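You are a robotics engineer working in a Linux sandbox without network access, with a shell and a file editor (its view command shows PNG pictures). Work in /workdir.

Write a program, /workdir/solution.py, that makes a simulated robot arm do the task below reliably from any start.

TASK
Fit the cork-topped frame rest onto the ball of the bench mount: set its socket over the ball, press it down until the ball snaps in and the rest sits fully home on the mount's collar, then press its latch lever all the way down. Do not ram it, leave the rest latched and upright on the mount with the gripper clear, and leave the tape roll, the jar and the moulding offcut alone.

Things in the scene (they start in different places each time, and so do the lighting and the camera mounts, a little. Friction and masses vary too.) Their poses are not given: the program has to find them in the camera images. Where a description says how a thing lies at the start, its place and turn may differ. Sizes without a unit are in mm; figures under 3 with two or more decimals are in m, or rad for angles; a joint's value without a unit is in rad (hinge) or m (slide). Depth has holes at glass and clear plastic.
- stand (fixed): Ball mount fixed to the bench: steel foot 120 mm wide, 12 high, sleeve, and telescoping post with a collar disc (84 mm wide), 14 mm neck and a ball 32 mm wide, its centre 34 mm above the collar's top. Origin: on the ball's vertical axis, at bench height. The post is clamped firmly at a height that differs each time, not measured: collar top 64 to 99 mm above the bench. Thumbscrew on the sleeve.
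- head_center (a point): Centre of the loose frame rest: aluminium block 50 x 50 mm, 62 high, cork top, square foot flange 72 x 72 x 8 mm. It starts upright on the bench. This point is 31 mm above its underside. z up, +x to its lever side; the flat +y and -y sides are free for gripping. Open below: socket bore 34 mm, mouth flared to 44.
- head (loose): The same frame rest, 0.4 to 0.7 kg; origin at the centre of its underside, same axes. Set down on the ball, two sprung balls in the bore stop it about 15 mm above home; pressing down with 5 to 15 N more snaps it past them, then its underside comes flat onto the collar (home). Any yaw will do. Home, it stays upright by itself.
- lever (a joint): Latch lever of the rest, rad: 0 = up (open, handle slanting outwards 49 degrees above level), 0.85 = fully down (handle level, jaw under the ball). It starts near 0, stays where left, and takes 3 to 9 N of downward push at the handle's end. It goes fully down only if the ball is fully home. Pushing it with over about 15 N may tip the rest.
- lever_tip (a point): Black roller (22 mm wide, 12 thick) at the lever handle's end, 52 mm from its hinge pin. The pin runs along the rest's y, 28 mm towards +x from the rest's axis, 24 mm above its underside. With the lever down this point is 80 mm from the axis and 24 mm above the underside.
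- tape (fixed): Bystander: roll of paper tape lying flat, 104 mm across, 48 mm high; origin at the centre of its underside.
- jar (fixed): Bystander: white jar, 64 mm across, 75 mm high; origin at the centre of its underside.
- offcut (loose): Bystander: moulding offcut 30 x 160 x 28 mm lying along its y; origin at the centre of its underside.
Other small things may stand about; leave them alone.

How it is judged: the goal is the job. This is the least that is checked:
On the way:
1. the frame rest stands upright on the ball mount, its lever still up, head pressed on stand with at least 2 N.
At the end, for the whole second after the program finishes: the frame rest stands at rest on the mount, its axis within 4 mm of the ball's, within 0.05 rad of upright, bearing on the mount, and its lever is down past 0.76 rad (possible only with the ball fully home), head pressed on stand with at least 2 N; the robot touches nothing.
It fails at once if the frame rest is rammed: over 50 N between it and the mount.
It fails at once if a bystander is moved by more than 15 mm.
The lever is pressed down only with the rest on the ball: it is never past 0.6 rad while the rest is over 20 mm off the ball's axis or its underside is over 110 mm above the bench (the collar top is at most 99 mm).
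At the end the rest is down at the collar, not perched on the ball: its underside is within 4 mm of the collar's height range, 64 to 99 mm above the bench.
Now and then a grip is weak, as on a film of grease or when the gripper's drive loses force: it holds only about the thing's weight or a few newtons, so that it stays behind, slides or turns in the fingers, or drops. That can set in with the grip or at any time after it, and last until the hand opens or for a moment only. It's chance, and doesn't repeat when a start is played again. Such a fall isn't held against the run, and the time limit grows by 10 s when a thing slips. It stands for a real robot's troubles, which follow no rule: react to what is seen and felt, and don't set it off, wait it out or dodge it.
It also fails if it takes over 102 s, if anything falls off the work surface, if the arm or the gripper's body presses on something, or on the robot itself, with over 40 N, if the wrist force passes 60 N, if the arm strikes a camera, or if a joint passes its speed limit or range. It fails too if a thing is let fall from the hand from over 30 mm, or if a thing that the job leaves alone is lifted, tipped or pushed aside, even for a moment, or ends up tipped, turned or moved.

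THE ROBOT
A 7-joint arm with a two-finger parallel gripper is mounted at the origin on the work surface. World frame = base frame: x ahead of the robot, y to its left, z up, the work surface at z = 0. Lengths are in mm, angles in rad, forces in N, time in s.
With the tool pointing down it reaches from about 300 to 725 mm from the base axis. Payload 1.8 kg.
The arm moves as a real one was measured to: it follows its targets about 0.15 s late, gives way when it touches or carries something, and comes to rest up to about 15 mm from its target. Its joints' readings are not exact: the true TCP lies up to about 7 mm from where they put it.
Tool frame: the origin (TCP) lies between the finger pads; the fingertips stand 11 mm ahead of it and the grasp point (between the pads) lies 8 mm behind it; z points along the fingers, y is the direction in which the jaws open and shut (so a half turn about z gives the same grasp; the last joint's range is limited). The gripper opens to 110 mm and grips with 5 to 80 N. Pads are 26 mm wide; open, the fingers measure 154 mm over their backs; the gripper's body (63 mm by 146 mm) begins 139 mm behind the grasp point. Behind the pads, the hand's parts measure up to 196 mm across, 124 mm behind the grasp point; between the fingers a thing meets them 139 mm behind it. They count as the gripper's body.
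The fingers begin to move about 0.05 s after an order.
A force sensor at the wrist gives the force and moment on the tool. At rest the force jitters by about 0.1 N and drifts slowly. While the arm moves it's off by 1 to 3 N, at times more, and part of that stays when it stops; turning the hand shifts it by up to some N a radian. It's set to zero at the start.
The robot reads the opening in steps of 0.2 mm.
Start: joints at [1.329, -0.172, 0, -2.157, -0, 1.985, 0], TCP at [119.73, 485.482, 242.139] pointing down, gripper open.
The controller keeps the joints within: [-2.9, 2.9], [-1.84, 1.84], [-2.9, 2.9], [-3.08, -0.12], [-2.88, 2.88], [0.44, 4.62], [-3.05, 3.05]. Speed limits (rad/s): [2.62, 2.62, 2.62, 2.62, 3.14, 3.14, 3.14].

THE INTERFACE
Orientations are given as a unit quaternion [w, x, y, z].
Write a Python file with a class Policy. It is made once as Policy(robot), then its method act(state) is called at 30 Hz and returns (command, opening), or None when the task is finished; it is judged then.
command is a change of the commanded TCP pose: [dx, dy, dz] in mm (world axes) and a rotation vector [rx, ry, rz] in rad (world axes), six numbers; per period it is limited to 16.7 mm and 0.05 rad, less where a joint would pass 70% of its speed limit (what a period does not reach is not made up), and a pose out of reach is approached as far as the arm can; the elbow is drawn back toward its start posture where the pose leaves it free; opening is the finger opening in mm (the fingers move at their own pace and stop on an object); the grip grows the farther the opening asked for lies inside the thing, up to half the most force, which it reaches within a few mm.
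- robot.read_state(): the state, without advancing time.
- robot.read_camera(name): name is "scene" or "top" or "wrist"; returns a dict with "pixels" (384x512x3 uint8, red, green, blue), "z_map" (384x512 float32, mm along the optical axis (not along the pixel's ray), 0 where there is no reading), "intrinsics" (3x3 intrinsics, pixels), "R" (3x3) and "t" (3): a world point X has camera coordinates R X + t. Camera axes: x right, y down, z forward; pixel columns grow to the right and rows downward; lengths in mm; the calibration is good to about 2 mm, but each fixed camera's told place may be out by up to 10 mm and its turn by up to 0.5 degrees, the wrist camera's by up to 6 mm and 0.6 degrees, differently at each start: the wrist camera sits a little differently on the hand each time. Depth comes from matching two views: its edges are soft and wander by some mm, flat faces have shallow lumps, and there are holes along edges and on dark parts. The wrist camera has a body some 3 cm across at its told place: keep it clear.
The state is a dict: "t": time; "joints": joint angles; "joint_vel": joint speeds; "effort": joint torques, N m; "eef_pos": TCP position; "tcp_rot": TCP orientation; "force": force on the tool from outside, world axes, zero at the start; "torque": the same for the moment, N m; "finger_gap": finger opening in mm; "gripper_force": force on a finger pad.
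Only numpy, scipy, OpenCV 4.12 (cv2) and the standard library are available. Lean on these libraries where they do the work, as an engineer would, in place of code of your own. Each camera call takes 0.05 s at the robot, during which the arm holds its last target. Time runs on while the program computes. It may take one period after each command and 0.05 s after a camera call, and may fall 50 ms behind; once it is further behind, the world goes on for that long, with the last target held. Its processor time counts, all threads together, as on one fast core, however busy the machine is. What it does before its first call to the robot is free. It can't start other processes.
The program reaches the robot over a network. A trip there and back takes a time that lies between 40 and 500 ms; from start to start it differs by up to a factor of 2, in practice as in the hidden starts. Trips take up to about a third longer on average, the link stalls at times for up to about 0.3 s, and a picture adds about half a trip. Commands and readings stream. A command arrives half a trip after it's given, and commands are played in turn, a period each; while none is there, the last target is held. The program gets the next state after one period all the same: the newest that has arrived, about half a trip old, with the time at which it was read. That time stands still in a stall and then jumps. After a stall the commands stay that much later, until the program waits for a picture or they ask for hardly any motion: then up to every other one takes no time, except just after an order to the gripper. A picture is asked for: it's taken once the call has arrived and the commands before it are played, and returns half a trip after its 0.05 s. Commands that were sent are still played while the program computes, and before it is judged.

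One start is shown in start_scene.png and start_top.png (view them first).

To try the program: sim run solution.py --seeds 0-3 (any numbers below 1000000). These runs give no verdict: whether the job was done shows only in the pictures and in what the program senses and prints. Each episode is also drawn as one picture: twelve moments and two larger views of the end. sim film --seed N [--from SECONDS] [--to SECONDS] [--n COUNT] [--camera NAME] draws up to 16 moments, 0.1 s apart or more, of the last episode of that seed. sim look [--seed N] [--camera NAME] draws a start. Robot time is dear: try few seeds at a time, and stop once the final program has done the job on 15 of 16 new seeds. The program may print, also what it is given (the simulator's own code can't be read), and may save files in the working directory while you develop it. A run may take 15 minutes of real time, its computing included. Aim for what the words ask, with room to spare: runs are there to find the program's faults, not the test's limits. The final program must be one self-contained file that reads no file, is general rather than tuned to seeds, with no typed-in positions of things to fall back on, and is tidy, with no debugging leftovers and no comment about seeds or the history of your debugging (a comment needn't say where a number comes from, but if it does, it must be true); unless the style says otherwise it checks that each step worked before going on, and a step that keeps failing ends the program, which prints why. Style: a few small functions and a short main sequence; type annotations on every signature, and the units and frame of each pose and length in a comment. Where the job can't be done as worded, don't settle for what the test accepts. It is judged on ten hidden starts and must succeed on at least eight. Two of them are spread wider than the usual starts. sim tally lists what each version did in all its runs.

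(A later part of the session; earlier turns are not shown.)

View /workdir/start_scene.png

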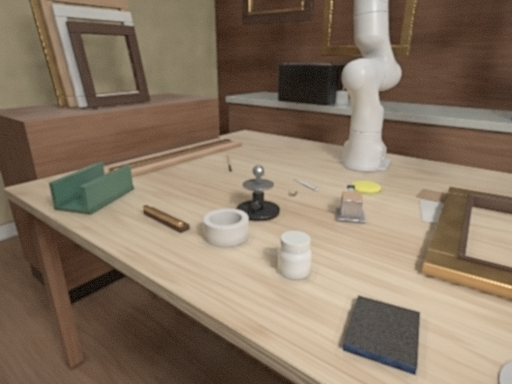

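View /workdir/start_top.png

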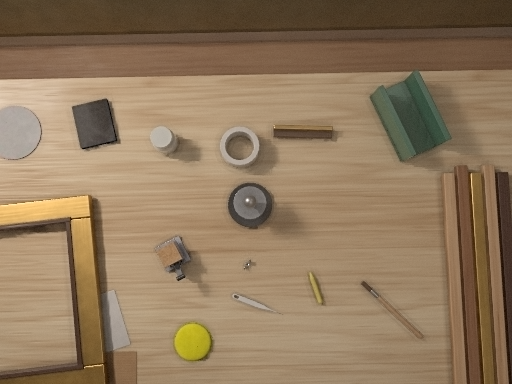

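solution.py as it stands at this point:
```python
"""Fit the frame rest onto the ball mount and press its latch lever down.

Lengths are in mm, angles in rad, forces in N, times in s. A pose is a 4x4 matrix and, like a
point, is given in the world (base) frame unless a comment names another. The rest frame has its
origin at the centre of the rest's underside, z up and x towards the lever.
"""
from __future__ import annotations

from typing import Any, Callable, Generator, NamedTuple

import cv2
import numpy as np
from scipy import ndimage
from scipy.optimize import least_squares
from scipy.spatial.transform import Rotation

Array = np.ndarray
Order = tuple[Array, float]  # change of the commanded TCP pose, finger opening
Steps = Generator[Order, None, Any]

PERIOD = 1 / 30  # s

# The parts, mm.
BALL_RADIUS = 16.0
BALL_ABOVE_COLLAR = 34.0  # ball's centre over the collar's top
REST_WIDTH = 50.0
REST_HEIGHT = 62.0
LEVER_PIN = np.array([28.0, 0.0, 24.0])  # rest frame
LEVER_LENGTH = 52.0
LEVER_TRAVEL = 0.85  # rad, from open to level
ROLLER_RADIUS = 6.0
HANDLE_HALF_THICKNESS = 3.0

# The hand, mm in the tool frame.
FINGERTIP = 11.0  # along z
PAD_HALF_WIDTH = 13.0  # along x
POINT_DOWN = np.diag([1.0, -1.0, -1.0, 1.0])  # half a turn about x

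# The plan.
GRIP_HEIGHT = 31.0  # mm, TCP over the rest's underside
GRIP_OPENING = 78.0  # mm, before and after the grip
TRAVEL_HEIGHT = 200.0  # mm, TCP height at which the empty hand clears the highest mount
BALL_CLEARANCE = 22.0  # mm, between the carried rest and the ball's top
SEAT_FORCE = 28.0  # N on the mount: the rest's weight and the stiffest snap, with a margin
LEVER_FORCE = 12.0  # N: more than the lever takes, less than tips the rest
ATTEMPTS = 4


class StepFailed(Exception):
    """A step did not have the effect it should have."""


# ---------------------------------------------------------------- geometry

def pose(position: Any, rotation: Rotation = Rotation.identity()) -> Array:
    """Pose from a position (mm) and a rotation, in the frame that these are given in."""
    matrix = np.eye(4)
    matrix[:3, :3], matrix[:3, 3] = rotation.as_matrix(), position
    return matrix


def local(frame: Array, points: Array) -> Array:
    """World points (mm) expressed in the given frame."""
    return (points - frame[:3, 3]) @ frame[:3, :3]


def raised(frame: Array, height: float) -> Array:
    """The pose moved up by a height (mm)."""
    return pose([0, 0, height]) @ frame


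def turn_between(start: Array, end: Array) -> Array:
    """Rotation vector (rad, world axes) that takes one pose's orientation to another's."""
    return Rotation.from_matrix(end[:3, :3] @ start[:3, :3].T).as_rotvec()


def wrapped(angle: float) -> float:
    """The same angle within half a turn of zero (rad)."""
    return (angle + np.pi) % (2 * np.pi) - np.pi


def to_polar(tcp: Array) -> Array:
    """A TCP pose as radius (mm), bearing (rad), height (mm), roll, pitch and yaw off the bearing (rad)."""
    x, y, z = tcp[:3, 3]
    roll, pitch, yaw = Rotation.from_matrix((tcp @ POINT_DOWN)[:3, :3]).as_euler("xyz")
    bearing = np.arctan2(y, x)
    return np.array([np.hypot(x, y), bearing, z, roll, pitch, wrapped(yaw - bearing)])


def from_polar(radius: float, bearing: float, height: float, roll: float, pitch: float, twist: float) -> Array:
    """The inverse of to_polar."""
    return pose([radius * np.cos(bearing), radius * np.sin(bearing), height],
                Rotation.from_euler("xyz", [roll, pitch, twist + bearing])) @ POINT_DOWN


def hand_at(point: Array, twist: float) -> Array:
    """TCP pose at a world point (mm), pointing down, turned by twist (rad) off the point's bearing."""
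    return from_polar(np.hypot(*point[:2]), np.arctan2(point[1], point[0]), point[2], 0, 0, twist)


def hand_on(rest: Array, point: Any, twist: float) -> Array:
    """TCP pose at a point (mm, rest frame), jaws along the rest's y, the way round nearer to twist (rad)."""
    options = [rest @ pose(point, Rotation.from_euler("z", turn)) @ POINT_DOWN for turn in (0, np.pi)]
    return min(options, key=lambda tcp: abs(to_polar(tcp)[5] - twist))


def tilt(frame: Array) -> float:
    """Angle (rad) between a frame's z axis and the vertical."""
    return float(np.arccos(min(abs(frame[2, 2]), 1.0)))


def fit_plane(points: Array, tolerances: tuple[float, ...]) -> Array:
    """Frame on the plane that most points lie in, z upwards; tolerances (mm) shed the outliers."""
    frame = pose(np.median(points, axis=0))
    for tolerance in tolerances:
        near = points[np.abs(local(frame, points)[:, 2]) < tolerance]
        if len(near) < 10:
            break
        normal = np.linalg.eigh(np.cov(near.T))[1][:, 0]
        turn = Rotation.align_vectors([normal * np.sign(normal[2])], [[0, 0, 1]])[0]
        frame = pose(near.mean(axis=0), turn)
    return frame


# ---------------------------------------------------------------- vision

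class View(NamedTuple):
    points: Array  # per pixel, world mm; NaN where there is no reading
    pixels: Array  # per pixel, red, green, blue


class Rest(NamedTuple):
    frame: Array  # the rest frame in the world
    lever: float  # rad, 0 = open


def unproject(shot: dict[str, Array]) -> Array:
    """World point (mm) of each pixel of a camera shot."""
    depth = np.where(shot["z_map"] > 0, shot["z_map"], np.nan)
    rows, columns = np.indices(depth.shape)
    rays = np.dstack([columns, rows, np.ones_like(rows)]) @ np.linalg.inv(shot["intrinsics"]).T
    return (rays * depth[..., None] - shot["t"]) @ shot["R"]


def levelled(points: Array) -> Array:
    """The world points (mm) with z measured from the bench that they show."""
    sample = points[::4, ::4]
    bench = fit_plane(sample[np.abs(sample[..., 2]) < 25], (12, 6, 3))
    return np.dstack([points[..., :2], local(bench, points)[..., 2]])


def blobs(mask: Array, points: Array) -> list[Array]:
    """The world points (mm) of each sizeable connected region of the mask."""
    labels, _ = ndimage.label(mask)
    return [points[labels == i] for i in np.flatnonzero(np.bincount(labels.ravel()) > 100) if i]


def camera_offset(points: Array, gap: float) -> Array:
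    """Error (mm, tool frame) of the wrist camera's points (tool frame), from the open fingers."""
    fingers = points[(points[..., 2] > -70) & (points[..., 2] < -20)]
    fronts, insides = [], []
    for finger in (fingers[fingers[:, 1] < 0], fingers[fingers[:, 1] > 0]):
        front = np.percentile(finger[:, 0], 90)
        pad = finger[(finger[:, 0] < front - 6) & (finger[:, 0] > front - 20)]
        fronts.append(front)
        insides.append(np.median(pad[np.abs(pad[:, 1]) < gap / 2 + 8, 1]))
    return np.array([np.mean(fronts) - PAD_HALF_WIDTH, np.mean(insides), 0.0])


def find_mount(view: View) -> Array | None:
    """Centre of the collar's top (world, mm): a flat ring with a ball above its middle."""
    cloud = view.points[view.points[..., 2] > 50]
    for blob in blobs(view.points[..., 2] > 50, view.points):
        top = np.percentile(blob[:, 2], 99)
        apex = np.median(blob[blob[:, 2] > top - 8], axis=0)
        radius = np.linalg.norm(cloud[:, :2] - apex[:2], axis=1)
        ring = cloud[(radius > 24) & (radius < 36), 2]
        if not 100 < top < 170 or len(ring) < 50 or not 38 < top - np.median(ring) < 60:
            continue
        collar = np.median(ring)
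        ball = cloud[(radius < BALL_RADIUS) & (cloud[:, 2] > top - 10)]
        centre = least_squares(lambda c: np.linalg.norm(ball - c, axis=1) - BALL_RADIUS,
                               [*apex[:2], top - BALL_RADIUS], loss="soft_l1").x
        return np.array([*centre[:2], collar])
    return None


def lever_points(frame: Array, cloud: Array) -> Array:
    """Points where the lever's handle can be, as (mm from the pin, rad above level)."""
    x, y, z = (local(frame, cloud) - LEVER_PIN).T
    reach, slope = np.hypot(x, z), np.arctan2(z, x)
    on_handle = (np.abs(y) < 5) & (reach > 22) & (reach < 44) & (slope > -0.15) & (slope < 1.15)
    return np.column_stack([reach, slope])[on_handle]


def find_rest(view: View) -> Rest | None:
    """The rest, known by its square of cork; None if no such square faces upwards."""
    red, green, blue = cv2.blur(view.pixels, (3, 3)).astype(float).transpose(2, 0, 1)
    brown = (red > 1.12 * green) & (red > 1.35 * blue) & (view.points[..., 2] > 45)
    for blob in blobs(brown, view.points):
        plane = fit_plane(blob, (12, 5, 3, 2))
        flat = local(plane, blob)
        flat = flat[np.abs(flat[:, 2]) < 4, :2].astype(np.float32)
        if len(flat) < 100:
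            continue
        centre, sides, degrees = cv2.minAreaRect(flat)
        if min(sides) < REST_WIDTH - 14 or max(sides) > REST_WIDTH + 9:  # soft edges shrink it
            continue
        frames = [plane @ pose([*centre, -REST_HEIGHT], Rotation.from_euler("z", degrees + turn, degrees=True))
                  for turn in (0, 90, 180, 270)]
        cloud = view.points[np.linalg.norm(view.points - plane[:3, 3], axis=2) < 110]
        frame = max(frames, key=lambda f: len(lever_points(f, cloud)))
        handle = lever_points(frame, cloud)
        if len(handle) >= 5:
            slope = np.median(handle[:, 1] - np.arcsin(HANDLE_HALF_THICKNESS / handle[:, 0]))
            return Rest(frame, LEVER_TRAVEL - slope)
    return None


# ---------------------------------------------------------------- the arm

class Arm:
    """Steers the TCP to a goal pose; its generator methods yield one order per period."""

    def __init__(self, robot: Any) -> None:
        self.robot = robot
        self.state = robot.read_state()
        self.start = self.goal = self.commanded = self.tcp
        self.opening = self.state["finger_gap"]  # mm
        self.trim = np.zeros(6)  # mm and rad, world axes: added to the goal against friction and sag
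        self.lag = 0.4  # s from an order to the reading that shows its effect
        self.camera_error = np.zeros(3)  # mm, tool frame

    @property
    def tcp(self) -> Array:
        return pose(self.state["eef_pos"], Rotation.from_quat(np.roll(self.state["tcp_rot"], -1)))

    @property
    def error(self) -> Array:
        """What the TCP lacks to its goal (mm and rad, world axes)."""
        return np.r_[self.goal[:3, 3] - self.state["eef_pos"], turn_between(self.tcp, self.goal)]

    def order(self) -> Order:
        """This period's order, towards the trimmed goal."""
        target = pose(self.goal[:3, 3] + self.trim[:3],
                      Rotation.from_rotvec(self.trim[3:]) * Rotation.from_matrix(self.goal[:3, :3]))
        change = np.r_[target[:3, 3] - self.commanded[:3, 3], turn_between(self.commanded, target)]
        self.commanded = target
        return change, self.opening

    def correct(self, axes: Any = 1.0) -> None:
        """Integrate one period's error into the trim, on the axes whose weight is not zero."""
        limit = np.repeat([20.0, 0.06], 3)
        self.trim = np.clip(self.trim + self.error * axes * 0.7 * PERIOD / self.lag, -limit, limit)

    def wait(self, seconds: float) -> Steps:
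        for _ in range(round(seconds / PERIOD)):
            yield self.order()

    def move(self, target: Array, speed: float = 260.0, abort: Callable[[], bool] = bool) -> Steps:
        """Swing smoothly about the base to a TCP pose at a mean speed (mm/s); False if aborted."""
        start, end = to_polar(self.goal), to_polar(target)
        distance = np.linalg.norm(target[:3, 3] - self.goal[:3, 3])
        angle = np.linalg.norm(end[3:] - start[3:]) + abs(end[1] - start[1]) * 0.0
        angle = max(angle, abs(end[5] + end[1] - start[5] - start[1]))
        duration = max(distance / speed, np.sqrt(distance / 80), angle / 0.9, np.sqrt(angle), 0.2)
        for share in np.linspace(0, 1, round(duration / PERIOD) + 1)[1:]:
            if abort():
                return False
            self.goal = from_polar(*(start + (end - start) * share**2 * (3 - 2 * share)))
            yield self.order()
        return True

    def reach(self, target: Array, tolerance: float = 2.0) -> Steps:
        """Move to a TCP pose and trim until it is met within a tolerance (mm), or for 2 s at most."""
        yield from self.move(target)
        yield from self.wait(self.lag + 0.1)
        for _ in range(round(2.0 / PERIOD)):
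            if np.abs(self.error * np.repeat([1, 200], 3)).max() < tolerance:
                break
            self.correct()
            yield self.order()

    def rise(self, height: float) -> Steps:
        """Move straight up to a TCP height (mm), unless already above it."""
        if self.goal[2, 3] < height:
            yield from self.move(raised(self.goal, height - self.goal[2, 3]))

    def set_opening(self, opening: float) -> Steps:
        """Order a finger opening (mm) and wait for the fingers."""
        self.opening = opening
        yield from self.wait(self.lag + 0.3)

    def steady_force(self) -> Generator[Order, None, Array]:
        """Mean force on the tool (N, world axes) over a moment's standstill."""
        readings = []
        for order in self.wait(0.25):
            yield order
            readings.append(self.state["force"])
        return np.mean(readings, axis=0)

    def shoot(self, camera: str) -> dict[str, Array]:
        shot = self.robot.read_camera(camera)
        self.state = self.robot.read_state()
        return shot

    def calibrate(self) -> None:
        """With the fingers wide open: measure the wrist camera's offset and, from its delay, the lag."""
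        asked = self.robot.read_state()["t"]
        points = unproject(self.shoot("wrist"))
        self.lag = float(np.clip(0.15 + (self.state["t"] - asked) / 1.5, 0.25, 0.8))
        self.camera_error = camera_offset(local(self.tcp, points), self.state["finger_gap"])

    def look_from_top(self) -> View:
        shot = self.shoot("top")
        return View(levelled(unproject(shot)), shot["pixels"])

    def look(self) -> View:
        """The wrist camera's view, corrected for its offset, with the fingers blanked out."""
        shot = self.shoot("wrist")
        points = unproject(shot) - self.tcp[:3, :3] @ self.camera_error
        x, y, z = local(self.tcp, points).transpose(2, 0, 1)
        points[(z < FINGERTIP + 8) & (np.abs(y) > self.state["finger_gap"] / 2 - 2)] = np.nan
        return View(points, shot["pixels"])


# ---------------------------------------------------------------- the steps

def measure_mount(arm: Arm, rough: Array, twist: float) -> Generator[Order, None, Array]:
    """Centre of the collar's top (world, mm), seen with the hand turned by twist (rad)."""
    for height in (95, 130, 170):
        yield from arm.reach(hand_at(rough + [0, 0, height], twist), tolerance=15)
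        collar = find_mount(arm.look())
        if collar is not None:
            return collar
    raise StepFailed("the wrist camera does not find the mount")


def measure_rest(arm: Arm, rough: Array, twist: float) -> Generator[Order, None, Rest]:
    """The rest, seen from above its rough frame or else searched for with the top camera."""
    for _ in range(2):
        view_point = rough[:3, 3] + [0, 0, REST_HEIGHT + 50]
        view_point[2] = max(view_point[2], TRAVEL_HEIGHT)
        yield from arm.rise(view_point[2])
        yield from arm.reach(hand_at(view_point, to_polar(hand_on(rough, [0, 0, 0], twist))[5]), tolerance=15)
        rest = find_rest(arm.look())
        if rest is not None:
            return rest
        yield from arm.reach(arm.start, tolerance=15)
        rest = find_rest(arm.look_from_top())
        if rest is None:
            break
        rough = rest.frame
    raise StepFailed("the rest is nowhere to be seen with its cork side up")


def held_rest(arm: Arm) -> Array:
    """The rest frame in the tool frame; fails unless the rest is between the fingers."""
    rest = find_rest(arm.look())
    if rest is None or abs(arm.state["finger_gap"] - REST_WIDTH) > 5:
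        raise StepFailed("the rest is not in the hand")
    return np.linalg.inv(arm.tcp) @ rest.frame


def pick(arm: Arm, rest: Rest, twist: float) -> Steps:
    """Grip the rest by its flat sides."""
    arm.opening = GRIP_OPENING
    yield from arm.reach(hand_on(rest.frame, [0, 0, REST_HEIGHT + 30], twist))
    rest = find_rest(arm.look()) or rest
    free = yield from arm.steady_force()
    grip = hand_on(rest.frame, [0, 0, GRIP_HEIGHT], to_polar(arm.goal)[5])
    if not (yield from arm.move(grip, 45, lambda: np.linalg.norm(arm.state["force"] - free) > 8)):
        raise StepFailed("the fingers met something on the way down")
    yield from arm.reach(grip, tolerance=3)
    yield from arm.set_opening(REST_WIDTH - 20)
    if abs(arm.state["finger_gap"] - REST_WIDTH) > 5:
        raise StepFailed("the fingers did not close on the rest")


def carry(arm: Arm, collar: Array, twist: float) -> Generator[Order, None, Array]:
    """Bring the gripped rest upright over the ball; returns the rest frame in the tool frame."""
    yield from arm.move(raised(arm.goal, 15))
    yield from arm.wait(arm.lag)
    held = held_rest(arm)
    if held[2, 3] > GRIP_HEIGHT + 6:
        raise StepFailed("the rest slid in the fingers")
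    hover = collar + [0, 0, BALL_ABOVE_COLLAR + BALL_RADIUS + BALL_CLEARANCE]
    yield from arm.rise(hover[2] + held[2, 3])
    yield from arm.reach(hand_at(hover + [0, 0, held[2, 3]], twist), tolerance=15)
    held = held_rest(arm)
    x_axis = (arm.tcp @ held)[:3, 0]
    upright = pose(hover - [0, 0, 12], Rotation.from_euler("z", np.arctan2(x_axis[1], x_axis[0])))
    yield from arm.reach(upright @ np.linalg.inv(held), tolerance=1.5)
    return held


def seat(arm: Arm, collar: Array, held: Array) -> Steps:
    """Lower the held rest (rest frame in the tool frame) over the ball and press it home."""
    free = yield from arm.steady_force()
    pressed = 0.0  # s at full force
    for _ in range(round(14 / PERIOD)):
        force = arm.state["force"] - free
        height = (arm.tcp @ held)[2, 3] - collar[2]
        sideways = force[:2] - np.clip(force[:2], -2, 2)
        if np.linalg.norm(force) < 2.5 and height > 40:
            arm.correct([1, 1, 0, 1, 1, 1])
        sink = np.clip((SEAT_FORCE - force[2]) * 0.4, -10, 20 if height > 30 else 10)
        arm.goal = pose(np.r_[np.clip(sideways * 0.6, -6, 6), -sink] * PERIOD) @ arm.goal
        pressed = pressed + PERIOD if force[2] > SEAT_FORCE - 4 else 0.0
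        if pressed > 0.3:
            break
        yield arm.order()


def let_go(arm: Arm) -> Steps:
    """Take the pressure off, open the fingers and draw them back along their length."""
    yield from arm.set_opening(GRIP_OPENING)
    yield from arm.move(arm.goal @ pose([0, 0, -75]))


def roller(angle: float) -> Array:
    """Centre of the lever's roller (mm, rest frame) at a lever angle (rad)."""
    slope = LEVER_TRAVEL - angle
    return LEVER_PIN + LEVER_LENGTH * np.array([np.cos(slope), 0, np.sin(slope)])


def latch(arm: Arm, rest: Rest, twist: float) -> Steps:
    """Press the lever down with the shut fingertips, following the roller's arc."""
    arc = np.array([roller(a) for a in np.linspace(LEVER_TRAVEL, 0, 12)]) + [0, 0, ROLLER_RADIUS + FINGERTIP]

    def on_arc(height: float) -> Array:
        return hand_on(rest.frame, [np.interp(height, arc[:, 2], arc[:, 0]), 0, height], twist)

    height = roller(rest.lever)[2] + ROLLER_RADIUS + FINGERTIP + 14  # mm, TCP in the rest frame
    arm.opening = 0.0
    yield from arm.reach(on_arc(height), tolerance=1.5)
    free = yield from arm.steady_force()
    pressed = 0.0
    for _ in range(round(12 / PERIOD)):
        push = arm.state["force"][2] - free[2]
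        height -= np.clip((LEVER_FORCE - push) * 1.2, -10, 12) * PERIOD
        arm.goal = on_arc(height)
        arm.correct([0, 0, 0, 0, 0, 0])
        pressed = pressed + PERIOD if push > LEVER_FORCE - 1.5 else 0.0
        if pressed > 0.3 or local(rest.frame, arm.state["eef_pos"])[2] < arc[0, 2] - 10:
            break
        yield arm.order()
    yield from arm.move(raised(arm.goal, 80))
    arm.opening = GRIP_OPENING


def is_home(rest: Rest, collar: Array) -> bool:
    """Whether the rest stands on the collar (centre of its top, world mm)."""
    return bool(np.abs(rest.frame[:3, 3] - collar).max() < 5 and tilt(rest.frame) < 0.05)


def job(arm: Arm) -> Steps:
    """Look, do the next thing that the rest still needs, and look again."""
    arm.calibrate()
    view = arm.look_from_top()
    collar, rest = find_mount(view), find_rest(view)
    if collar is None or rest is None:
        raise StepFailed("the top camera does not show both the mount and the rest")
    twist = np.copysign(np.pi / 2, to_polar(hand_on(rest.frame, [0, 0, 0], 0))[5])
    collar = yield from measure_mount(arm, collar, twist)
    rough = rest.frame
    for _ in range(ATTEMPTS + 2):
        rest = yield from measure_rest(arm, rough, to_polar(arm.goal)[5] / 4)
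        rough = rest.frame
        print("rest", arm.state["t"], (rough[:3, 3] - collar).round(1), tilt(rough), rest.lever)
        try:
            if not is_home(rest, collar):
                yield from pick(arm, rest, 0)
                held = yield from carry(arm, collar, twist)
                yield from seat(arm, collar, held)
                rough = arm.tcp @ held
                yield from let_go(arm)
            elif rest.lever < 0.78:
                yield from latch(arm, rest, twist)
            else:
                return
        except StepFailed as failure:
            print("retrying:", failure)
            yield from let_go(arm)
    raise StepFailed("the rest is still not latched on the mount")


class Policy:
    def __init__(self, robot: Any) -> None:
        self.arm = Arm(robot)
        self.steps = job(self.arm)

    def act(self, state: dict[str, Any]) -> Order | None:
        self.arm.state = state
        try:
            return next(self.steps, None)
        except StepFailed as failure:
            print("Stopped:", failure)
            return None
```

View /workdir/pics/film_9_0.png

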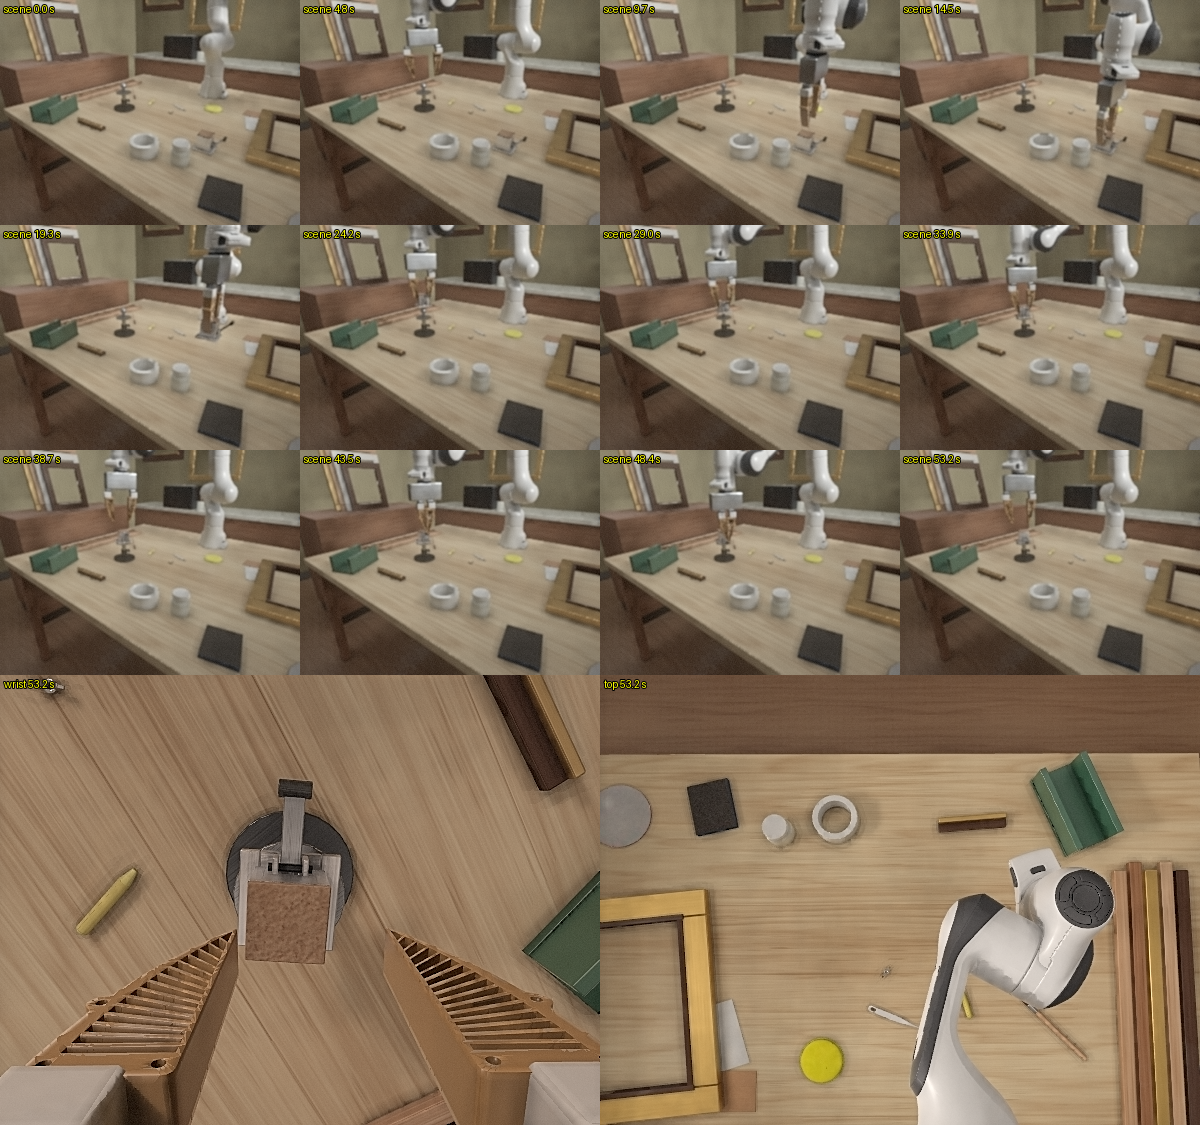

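```bash
cd /workdir; sim film --seed 0 --from 46.4 --to 49.2 --n 4 --camera wrist
```

```text
picture: /workdir/pics/part_0_0.png
```

View /workdir/pics/part_0_0.png

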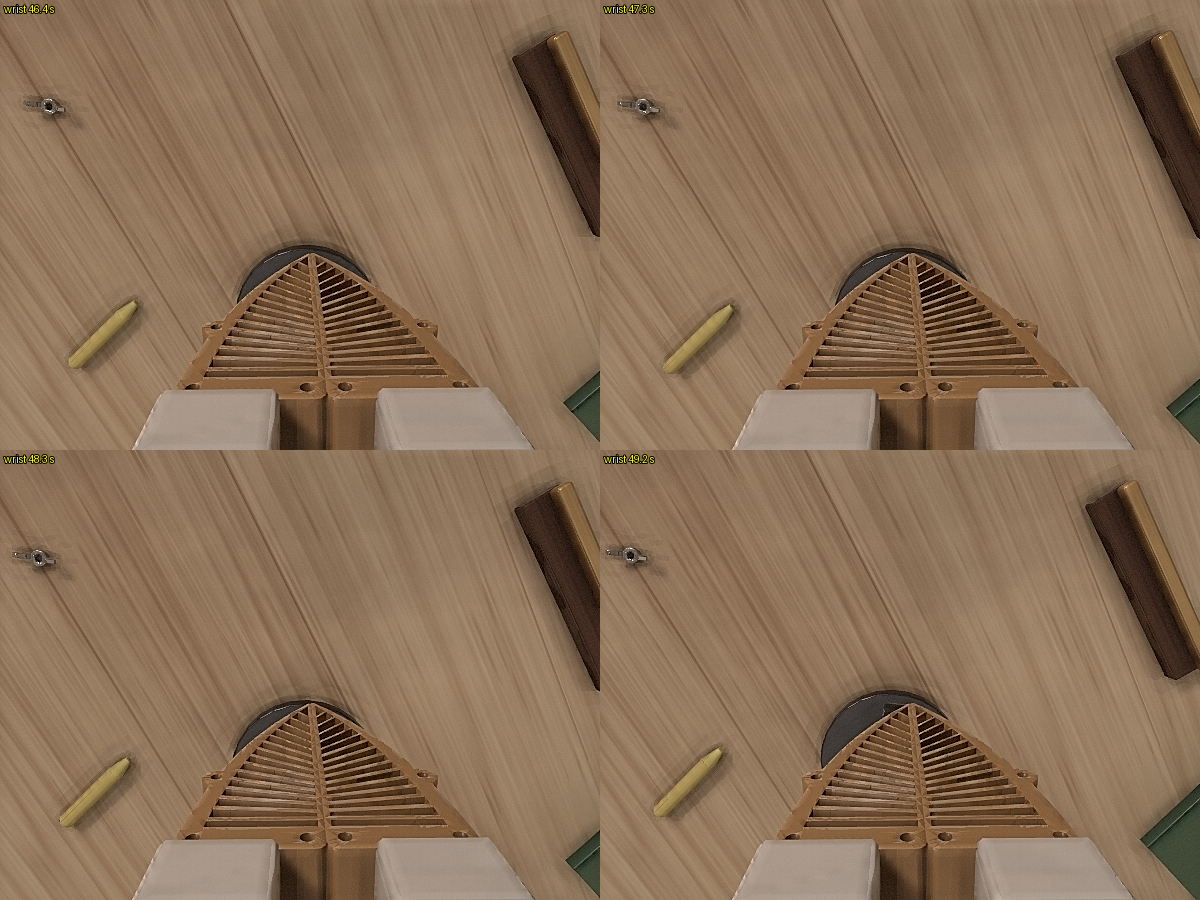

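```bash
cd /workdir; python3 - <<'E'
s=open('solution.py').read()
s=s[:s.index('# ---------------------------------------------------------------- the arm')]
s=s.replace("BALL_CLEARANCE = 22.0  # mm, between the carried rest and the ball's top","BALL_CLEARANCE = 32.0  # mm over the ball's top while carrying; the arm's sag takes up some of it")
s=s.replace("SEAT_FORCE = 28.0","SEAT_FORCE = 30.0").replace("ATTEMPTS = 4","ROUNDS = 7  # looks at the rest, each followed by the step it still needs")
s+='''# ---------------------------------------------------------------- the arm

class Arm:
    """Steers the TCP to a goal pose; its generator methods yield one order per period."""

    def __init__(self, robot: Any) -> None:
        self.robot = robot
        self.state = robot.read_state()
        self.start = self.goal = self.commanded = self.tcp
        self.opening = self.state["finger_gap"]  # mm
        self.trim = np.zeros(6)  # mm and rad, world axes: added to the goal against joint friction
        self.lag = 0.4  # s from an order to the reading that shows its effect
        self.camera_error = np.zeros(3)  # mm, tool frame

    @property
    def tcp(self) -> Array:
        return pose(self.state["eef_pos"], Rotation.from_quat(np.roll(self.state["tcp_rot"], -1)))

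    @property
    def twist(self) -> float:
        """The goal's yaw off its bearing (rad)."""
        return to_polar(self.goal)[5]

    @property
    def holding(self) -> bool:
        return abs(self.state["finger_gap"] - REST_WIDTH) < 6

    @property
    def error(self) -> Array:
        """What the TCP lacks to its goal (mm and rad, world axes), leaving out the height."""
        return np.r_[self.goal[:2, 3] - self.state["eef_pos"][:2], 0, turn_between(self.tcp, self.goal)]

    def order(self) -> Order:
        """This period's order, towards the trimmed goal."""
        target = pose(self.goal[:3, 3] + self.trim[:3],
                      Rotation.from_rotvec(self.trim[3:]) * Rotation.from_matrix(self.goal[:3, :3]))
        change = np.r_[target[:3, 3] - self.commanded[:3, 3], turn_between(self.commanded, target)]
        self.commanded = target
        return change, self.opening

    def add_trim(self, change: Array) -> None:
        """Change the trim (mm and rad, world axes) within safe bounds."""
        bound = np.repeat([15.0, 0.06], 3)
        self.trim = np.clip(self.trim + change, -bound, bound)

    def wait(self, seconds: float) -> Steps:
        for _ in range(round(seconds / PERIOD)):
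            yield self.order()

    def move(self, target: Array, speed: float = 260.0, abort: Callable[[], bool] = bool,
             keep_trim: bool = False) -> Generator[Order, None, bool]:
        """Swing smoothly about the base to a TCP pose at a mean speed (mm/s); False if aborted."""
        start, trim = to_polar(self.goal), self.trim
        way = to_polar(target) - start
        distance = np.linalg.norm(target[:3, 3] - self.goal[:3, 3])
        angle = max(np.linalg.norm([way[3], way[4], way[5] + way[1]]), abs(way[5]))
        duration = max(distance / speed, np.sqrt(distance / 90), angle / 0.9, np.sqrt(angle), 0.3)
        for phase in np.linspace(0, 1, round(duration / PERIOD) + 1)[1:]:
            if abort():
                return False
            share = phase**2 * (3 - 2 * phase)
            self.goal = from_polar(*(start + way * share))
            self.trim = trim if keep_trim else trim * (1 - share)
            yield self.order()
        return True

    def reach(self, target: Array) -> Steps:
        """Move to a TCP pose and let the arm catch up."""
        yield from self.move(target)
        yield from self.wait(self.lag + 0.1)

    def align(self, tolerance: float, tries: int = 3) -> Steps:
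        """Trim away the error that friction leaves, until it is within a tolerance (mm)."""
        for _ in range(tries):
            error = self.error
            if np.abs(error * np.repeat([1, 150], 3)).max() < tolerance:
                return
            for order in self.wait(5 * PERIOD):
                self.add_trim(error * 0.85 / 5)
                yield order
            yield from self.wait(self.lag + 0.3)

    def rise(self, height: float, abort: Callable[[], bool] = bool) -> Steps:
        """Move straight up to a TCP height (mm), unless already there."""
        if self.goal[2, 3] < height - 3:
            yield from self.move(raised(self.goal, height - self.goal[2, 3]), abort=abort)

    def set_opening(self, opening: float) -> Steps:
        """Order a finger opening (mm) and wait for the fingers."""
        self.opening = opening
        yield from self.wait(self.lag + 0.3)

    def steady_force(self) -> Generator[Order, None, Array]:
        """Mean force on the tool (N, world axes) over a moment's standstill."""
        readings = []
        for order in self.wait(0.2):
            yield order
            readings.append(self.state["force"])
        return np.mean(readings, axis=0)

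    def shoot(self, camera: str) -> dict[str, Array]:
        shot = self.robot.read_camera(camera)
        self.state = self.robot.read_state()
        return shot

    def calibrate(self) -> None:
        """With the fingers wide open: measure the wrist camera's offset and, from its delay, the lag."""
        asked = self.robot.read_state()["t"]
        points = unproject(self.shoot("wrist"))
        self.lag = float(np.clip(0.15 + (self.state["t"] - asked) / 1.5, 0.3, 0.8))
        self.camera_error = camera_offset(local(self.tcp, points), self.state["finger_gap"])

    def look_from_top(self) -> View:
        shot = self.shoot("top")
        return View(levelled(unproject(shot)), shot["pixels"])

    def look(self) -> View:
        """The wrist camera's view, corrected for its offset, with the fingers blanked out."""
        shot = self.shoot("wrist")
        points = unproject(shot) - self.tcp[:3, :3] @ self.camera_error
        _, y, z = local(self.tcp, points).transpose(2, 0, 1)
        points[(z < FINGERTIP + 8) & (np.abs(y) > self.state["finger_gap"] / 2 - 2)] = np.nan
        return View(points, shot["pixels"])


# ---------------------------------------------------------------- the steps

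def measure_mount(arm: Arm, rough: Array, twist: float) -> Generator[Order, None, Array]:
    """Centre of the collar's top (world, mm) near a rough one, seen with the hand at a twist (rad)."""
    for height in (105, 140, 175):
        yield from arm.reach(hand_at(rough + [0, 0, height], twist))
        collar = find_mount(arm.look())
        if collar is not None:
            return collar
    raise StepFailed("the wrist camera does not find the mount")


def measure_rest(arm: Arm, rough: Array) -> Generator[Order, None, Rest]:
    """The rest, seen from above its rough frame or else searched for with the top camera."""
    for _ in range(2):
        above = np.r_[rough[:2, 3], max(rough[2, 3] + REST_HEIGHT + 50, TRAVEL_HEIGHT)]
        twist = to_polar(hand_on(rough, [0, 0, 0], np.clip(arm.twist, -0.4, 0.4)))[5]
        yield from arm.rise(above[2])
        yield from arm.reach(hand_at(above, twist))
        rest = find_rest(arm.look())
        if rest is not None:
            return rest
        yield from arm.reach(arm.start)
        rest = find_rest(arm.look_from_top())
        if rest is None:
            break
        rough = rest.frame
    raise StepFailed("the rest is nowhere to be seen with its cork side up")


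def held_rest(arm: Arm) -> Array:
    """The rest frame in the tool frame; fails unless the rest is seen between the fingers."""
    rest = find_rest(arm.look())
    if rest is None or not arm.holding:
        raise StepFailed("the rest has slipped from the grip")
    held = np.linalg.inv(arm.tcp) @ rest.frame
    print("held", round(arm.state["t"], 1), held[:3, 3].round(1), round(tilt(held), 3), arm.state["gripper_force"])
    return held


def pick(arm: Arm, rest: Rest) -> Steps:
    """Grip the rest by its flat sides."""
    arm.opening = GRIP_OPENING
    yield from arm.reach(hand_on(rest.frame, [0, 0, REST_HEIGHT + 30], arm.twist))
    yield from arm.align(3, tries=1)
    rest = find_rest(arm.look()) or rest
    free = yield from arm.steady_force()
    grip = hand_on(rest.frame, [0, 0, GRIP_HEIGHT], arm.twist)
    if not (yield from arm.move(grip, 45, lambda: np.linalg.norm(arm.state["force"] - free) > 8, True)):
        raise StepFailed("the fingers met something on the way down")
    yield from arm.wait(arm.lag + 0.1)
    yield from arm.align(4, tries=2)
    yield from arm.set_opening(REST_WIDTH - 20)
    if not arm.holding:
        raise StepFailed("the fingers did not close on the rest")


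def carry(arm: Arm, collar: Array, twist: float) -> Generator[Order, None, Array]:
    """Bring the gripped rest upright over the ball; returns the rest frame in the tool frame."""
    yield from arm.reach(arm.goal @ pose([0, 0, -26]))
    held = held_rest(arm)
    if held[2, 3] > GRIP_HEIGHT + 9:
        raise StepFailed("the rest slid in the fingers")
    ball_top = collar + [0, 0, BALL_ABOVE_COLLAR + BALL_RADIUS]
    hover = hand_at(ball_top + [0, 0, BALL_CLEARANCE + held[2, 3]], twist)
    yield from arm.rise(hover[2, 3], lambda: not arm.holding)
    yield from arm.move(hover, abort=lambda: not arm.holding)
    yield from arm.wait(arm.lag)
    held = held_rest(arm)
    x_axis = (arm.tcp @ held)[:3, 0]
    upright = pose(ball_top + [0, 0, 8], Rotation.from_euler("z", np.arctan2(x_axis[1], x_axis[0])))
    yield from arm.reach(upright @ np.linalg.inv(held))
    yield from arm.align(2)
    return held


def seat(arm: Arm, collar: Array, held: Array) -> Steps:
    """Lower the held rest (rest frame in the tool frame) over the ball and press it home."""
    free = yield from arm.steady_force()
    gain = 0.4 / arm.lag  # mm/s per N
    pressed = 0.0  # s at nearly the full force
    for _ in range(round(15 / PERIOD)):
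        force = arm.state["force"] - free
        height = (arm.tcp @ held)[2, 3] - collar[2]
        if not arm.holding:
            raise StepFailed("the rest has slipped from the grip")
        if height > 28 and force[2] > 12:
            raise StepFailed("the socket's rim met the ball")
        if height > 35 and np.linalg.norm(force) < 2.5:
            arm.add_trim(arm.error * 0.3 / arm.lag * PERIOD)
        pressed = pressed + PERIOD if force[2] > SEAT_FORCE - 4 else 0.0
        if pressed > 0.25:
            return
        sideways = np.clip((force[:2] - np.clip(force[:2], -2, 2)) * gain, -6, 6)
        sink = np.clip((SEAT_FORCE - force[2]) * gain, -10, 18)
        arm.goal = pose(np.r_[sideways, -sink] * PERIOD) @ arm.goal
        yield arm.order()
    raise StepFailed("the rest found no support on the mount")


def put_back(arm: Arm, grip: Array) -> Steps:
    """Take the held rest back over the TCP pose where it was gripped and set it down by feel."""
    if np.linalg.norm(arm.goal[:2, 3] - grip[:2, 3]) > 20:
        yield from arm.rise(arm.goal[2, 3] + 25)
        yield from arm.reach(raised(grip, arm.goal[2, 3] - grip[2, 3]))
    if arm.goal[2, 3] > grip[2, 3] + 55:
        yield from arm.reach(raised(grip, 50))
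    free = yield from arm.steady_force()
    yield from arm.move(raised(grip, -4), 20, lambda: arm.state["force"][2] - free[2] > 5)
    yield from arm.wait(arm.lag)


def let_go(arm: Arm) -> Steps:
    """Take the pressure off, open the fingers and draw them back along their length."""
    yield from arm.move(arm.tcp)
    yield from arm.wait(0.15)
    yield from arm.set_opening(GRIP_OPENING)
    yield from arm.move(arm.goal @ pose([0, 0, -80]))


def fit(arm: Arm, rest: Rest, collar: Array, twist: float) -> Generator[Order, None, Array]:
    """One try at moving the rest onto the mount; returns the rough frame where it was left."""
    grip = None
    try:
        yield from pick(arm, rest)
        grip = arm.tcp
        held = yield from carry(arm, collar, twist)
        yield from seat(arm, collar, held)
    except StepFailed as failure:
        print(f"{arm.state['t']:.1f} s: {failure}; trying again")
        if grip is not None and arm.holding:
            yield from put_back(arm, grip)
        else:
            yield from arm.wait(arm.lag)
    left = arm.tcp @ pose([0, 0, GRIP_HEIGHT]) @ POINT_DOWN
    yield from let_go(arm)
    return left


def roller(angle: float) -> Array:
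    """Centre of the lever's roller (mm, rest frame) at a lever angle (rad)."""
    slope = LEVER_TRAVEL - angle
    return LEVER_PIN + LEVER_LENGTH * np.array([np.cos(slope), 0, np.sin(slope)])


def latch(arm: Arm, rest: Rest) -> Steps:
    """Press the lever down with the shut fingertips, following the roller's arc up to its stop."""
    standoff = ROLLER_RADIUS + FINGERTIP  # mm from the roller's centre up to the TCP
    arc = np.array([roller(a) for a in np.linspace(LEVER_TRAVEL, 0, 12)]) + [0, 0, standoff]

    def on_arc(height: float) -> Array:
        """TCP pose over the roller at a height (mm, rest frame)."""
        return hand_on(rest.frame, [np.interp(height, arc[:, 2], arc[:, 0]), 0, height], arm.twist)

    height = roller(rest.lever)[2] + standoff + 12
    arm.opening = 0.0
    yield from arm.move(raised(on_arc(height), 20))
    yield from arm.reach(on_arc(height))
    yield from arm.align(2)
    free = yield from arm.steady_force()
    pushes: list[float] = []  # N, every period
    drag: list[float] = []  # N, while the lever is in mid travel
    for _ in range(round(12 / PERIOD)):
        to_go = local(rest.frame, arm.state["eef_pos"])[2] - arc[0, 2]
        pushes.append(arm.state["force"][2] - free[2])
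        if 4 < to_go < 22:
            drag.append(pushes[-1])
        at_stop = to_go < 4 and len(drag) > 20 and np.mean(pushes[-4:]) > np.median(drag) + 3
        if at_stop or np.mean(pushes[-4:]) > LEVER_FORCE or to_go < -14:
            break
        height -= np.clip(to_go * 0.5 / arm.lag, 3.5, 16) * PERIOD
        arm.goal = on_arc(height)
        yield arm.order()
    yield from arm.move(raised(arm.goal, 90))
    arm.opening = GRIP_OPENING


def is_home(rest: Rest, collar: Array) -> bool:
    """Whether the rest stands on the collar (centre of its top, world mm)."""
    return bool(np.abs(rest.frame[:3, 3] - collar).max() < 6 and tilt(rest.frame) < 0.06)


def job(arm: Arm) -> Steps:
    """Find the mount; then look at the rest and do what it still needs, until it is latched."""
    arm.calibrate()
    view = arm.look_from_top()
    collar, rest = find_mount(view), find_rest(view)
    if collar is None or rest is None:
        raise StepFailed("the top camera does not show both the mount and the rest")
    # With the hand turned across the bearing, the lever ends up as well within reach as the mount.
    twist = np.copysign(np.pi / 2, to_polar(hand_on(rest.frame, [0, 0, 0], 0))[5])
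    collar = yield from measure_mount(arm, collar, twist)
    rough = rest.frame
    for _ in range(ROUNDS):
        rest = yield from measure_rest(arm, rough)
        rough = rest.frame
        print("rest", round(arm.state["t"], 1), (rough[:3, 3] - collar).round(1), round(tilt(rough), 3), round(rest.lever, 3))
        if not is_home(rest, collar):
            rough = yield from fit(arm, rest, collar, twist)
        elif rest.lever < 0.79:
            yield from latch(arm, rest)
        else:
            return
    raise StepFailed("the rest is still not latched on the mount")


class Policy:
    def __init__(self, robot: Any) -> None:
        self.arm = Arm(robot)
        self.steps = job(self.arm)

    def act(self, state: dict[str, Any]) -> Order | None:
        self.arm.state = state
        try:
            return next(self.steps, None)
        except StepFailed as failure:
            print("Stopped:", failure)
            return None
'''
s=s.replace('''            for order in self.wait(5 * PERIOD):
                self.add_trim(error * 0.85 / 5)
                yield order
''','''            for _ in range(5):
                self.add_trim(error * 0.85 / 5)
                yield self.order()
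''')
open('solution.py','w').write(s)
E
cat solution.py tail.txt > dev.py; sim run dev.py --seeds 1-4
```

```text
seed 1: ran (103.94 s, 0.06 s of it while the program computed)
  peaks (forces smoothed over 0.04 s; joint_speed as a share of its limit): {'wrist_N': 7.88, 'joint_speed': 0.38}
  printed:
    rest 8.4 [  -6.  -286.2  -64.4] 0.008 0.089
    15.7 s: the rest has slipped from the grip; trying again
    rest 22.1 [ -11.5 -281.7  -64.6] 0.009 0.072
    29.4 s: the rest has slipped from the grip; trying again
    rest 35.5 [ -13.9 -279.9  -64.6] 0.009 0.083
    42.8 s: the rest has slipped from the grip; trying again
    rest 49.2 [ -19.7 -277.1  -64.6] 0.007 0.084
    56.5 s: the rest has slipped from the grip; trying again
    rest 62.9 [ -25.5 -273.9  -64.7] 0.011 0.066
    70.2 s: the rest has slipped from the grip; trying again
    rest 76.5 [ -31.8 -271.7  -64.6] 0.008 0.072
    83.8 s: the rest has slipped from the grip; trying again
    rest 90.1 [ -35.9 -268.3  -64.7] 0.009 0.08
    98.3 s: the rest has slipped from the grip; trying again
    Stopped: the rest is still not latched on the mount
    key 3972 lag 0.4 [-2.2 -4.4  0. ]
seed 2: ran (64.47 s, 0.08 s of it while the program computed)
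  peaks (forces smoothed over 0.04 s; joint_speed as a share of its limit): {'wrist_N': 19.88, 'joint_speed': 0.71}
  printed:
    rest 7.9 [329.1 351.9 -80. ] 0.679 0.473
    15.6 s: the fingers did not close on the rest; trying again
    rest 28.2 [335.7 357.4 -69.6] 0.885 0.315
    37.5 s: the rest has slipped from the grip; trying again
    rest 43.0 [160.5 189.2 -87.4] 0.011 0.057
    47.6 s: the fingers met something on the way down; trying again
    Stopped: the rest is nowhere to be seen with its cork side up
    key 7827 lag 0.35 [-4.3  0.6  0. ]
seed 3: ran (42.45 s, 0.07 s of it while the program computed)
  peaks (forces smoothed over 0.04 s; joint_speed as a share of its limit): {'wrist_N': 25.38, 'joint_speed': 0.28}
  printed:
    rest 7.3 [  95.4 -385.8  -67. ] 0.011 0.033
    held 14.0 [ 0.1  0.1 30.6] 0.001 39.96704966608377
    held 18.0 [ 0.6 -0.1 30.8] 0.001 39.96696420756052
    rest 28.4 [ 1.  -0.5  0.6] 0.011 0.046
    rest 41.0 [-0.7 -0.9  0.5] 0.009 0.857
    key 6102 lag 0.32 [ 0.1 -0.3  0. ]
seed 4: ran (99.33 s, 0.12 s of it while the program computed)
  peaks (forces smoothed over 0.04 s; joint_speed as a share of its limit): {'wrist_N': 6.17, 'joint_speed': 0.31}
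  printed:
    rest 7.9 [ 85.3 264.3 -83.2] 0.013 0.103
    14.9 s: the rest has slipped from the grip; trying again
    rest 21.0 [ 80.6 265.5 -83.3] 0.009 0.09
    28.1 s: the rest has slipped from the grip; trying again
    rest 34.3 [ 76.5 266.8 -83.3] 0.015 0.088
    41.3 s: the rest has slipped from the grip; trying again
    rest 47.5 [ 72.4 266.  -83.3] 0.011 0.099
    54.5 s: the rest has slipped from the grip; trying again
    rest 60.6 [ 68.7 264.5 -83.3] 0.01 0.09
    67.7 s: the rest has slipped from the grip; trying again
    rest 73.8 [ 63.9 264.2 -83.4] 0.01 0.085
    80.8 s: the rest has slipped from the grip; trying again
    rest 87.0 [ 59.6 263.4 -83.3] 0.01 0.089
    94.0 s: the rest has slipped from the grip; trying again
    Stopped: the rest is still not latched on the mount
    key 5500 lag 0.36 [ 1.5 -0.1  0. ]
seed 1 drawn, picture: /workdir/pics/film_13_1.png
seed 2 drawn, picture: /workdir/pics/film_13_2.png
seed 3 drawn, picture: /workdir/pics/film_13_3.png
seed 4 drawn, picture: /workdir/pics/film_13_4.png
4 run
```

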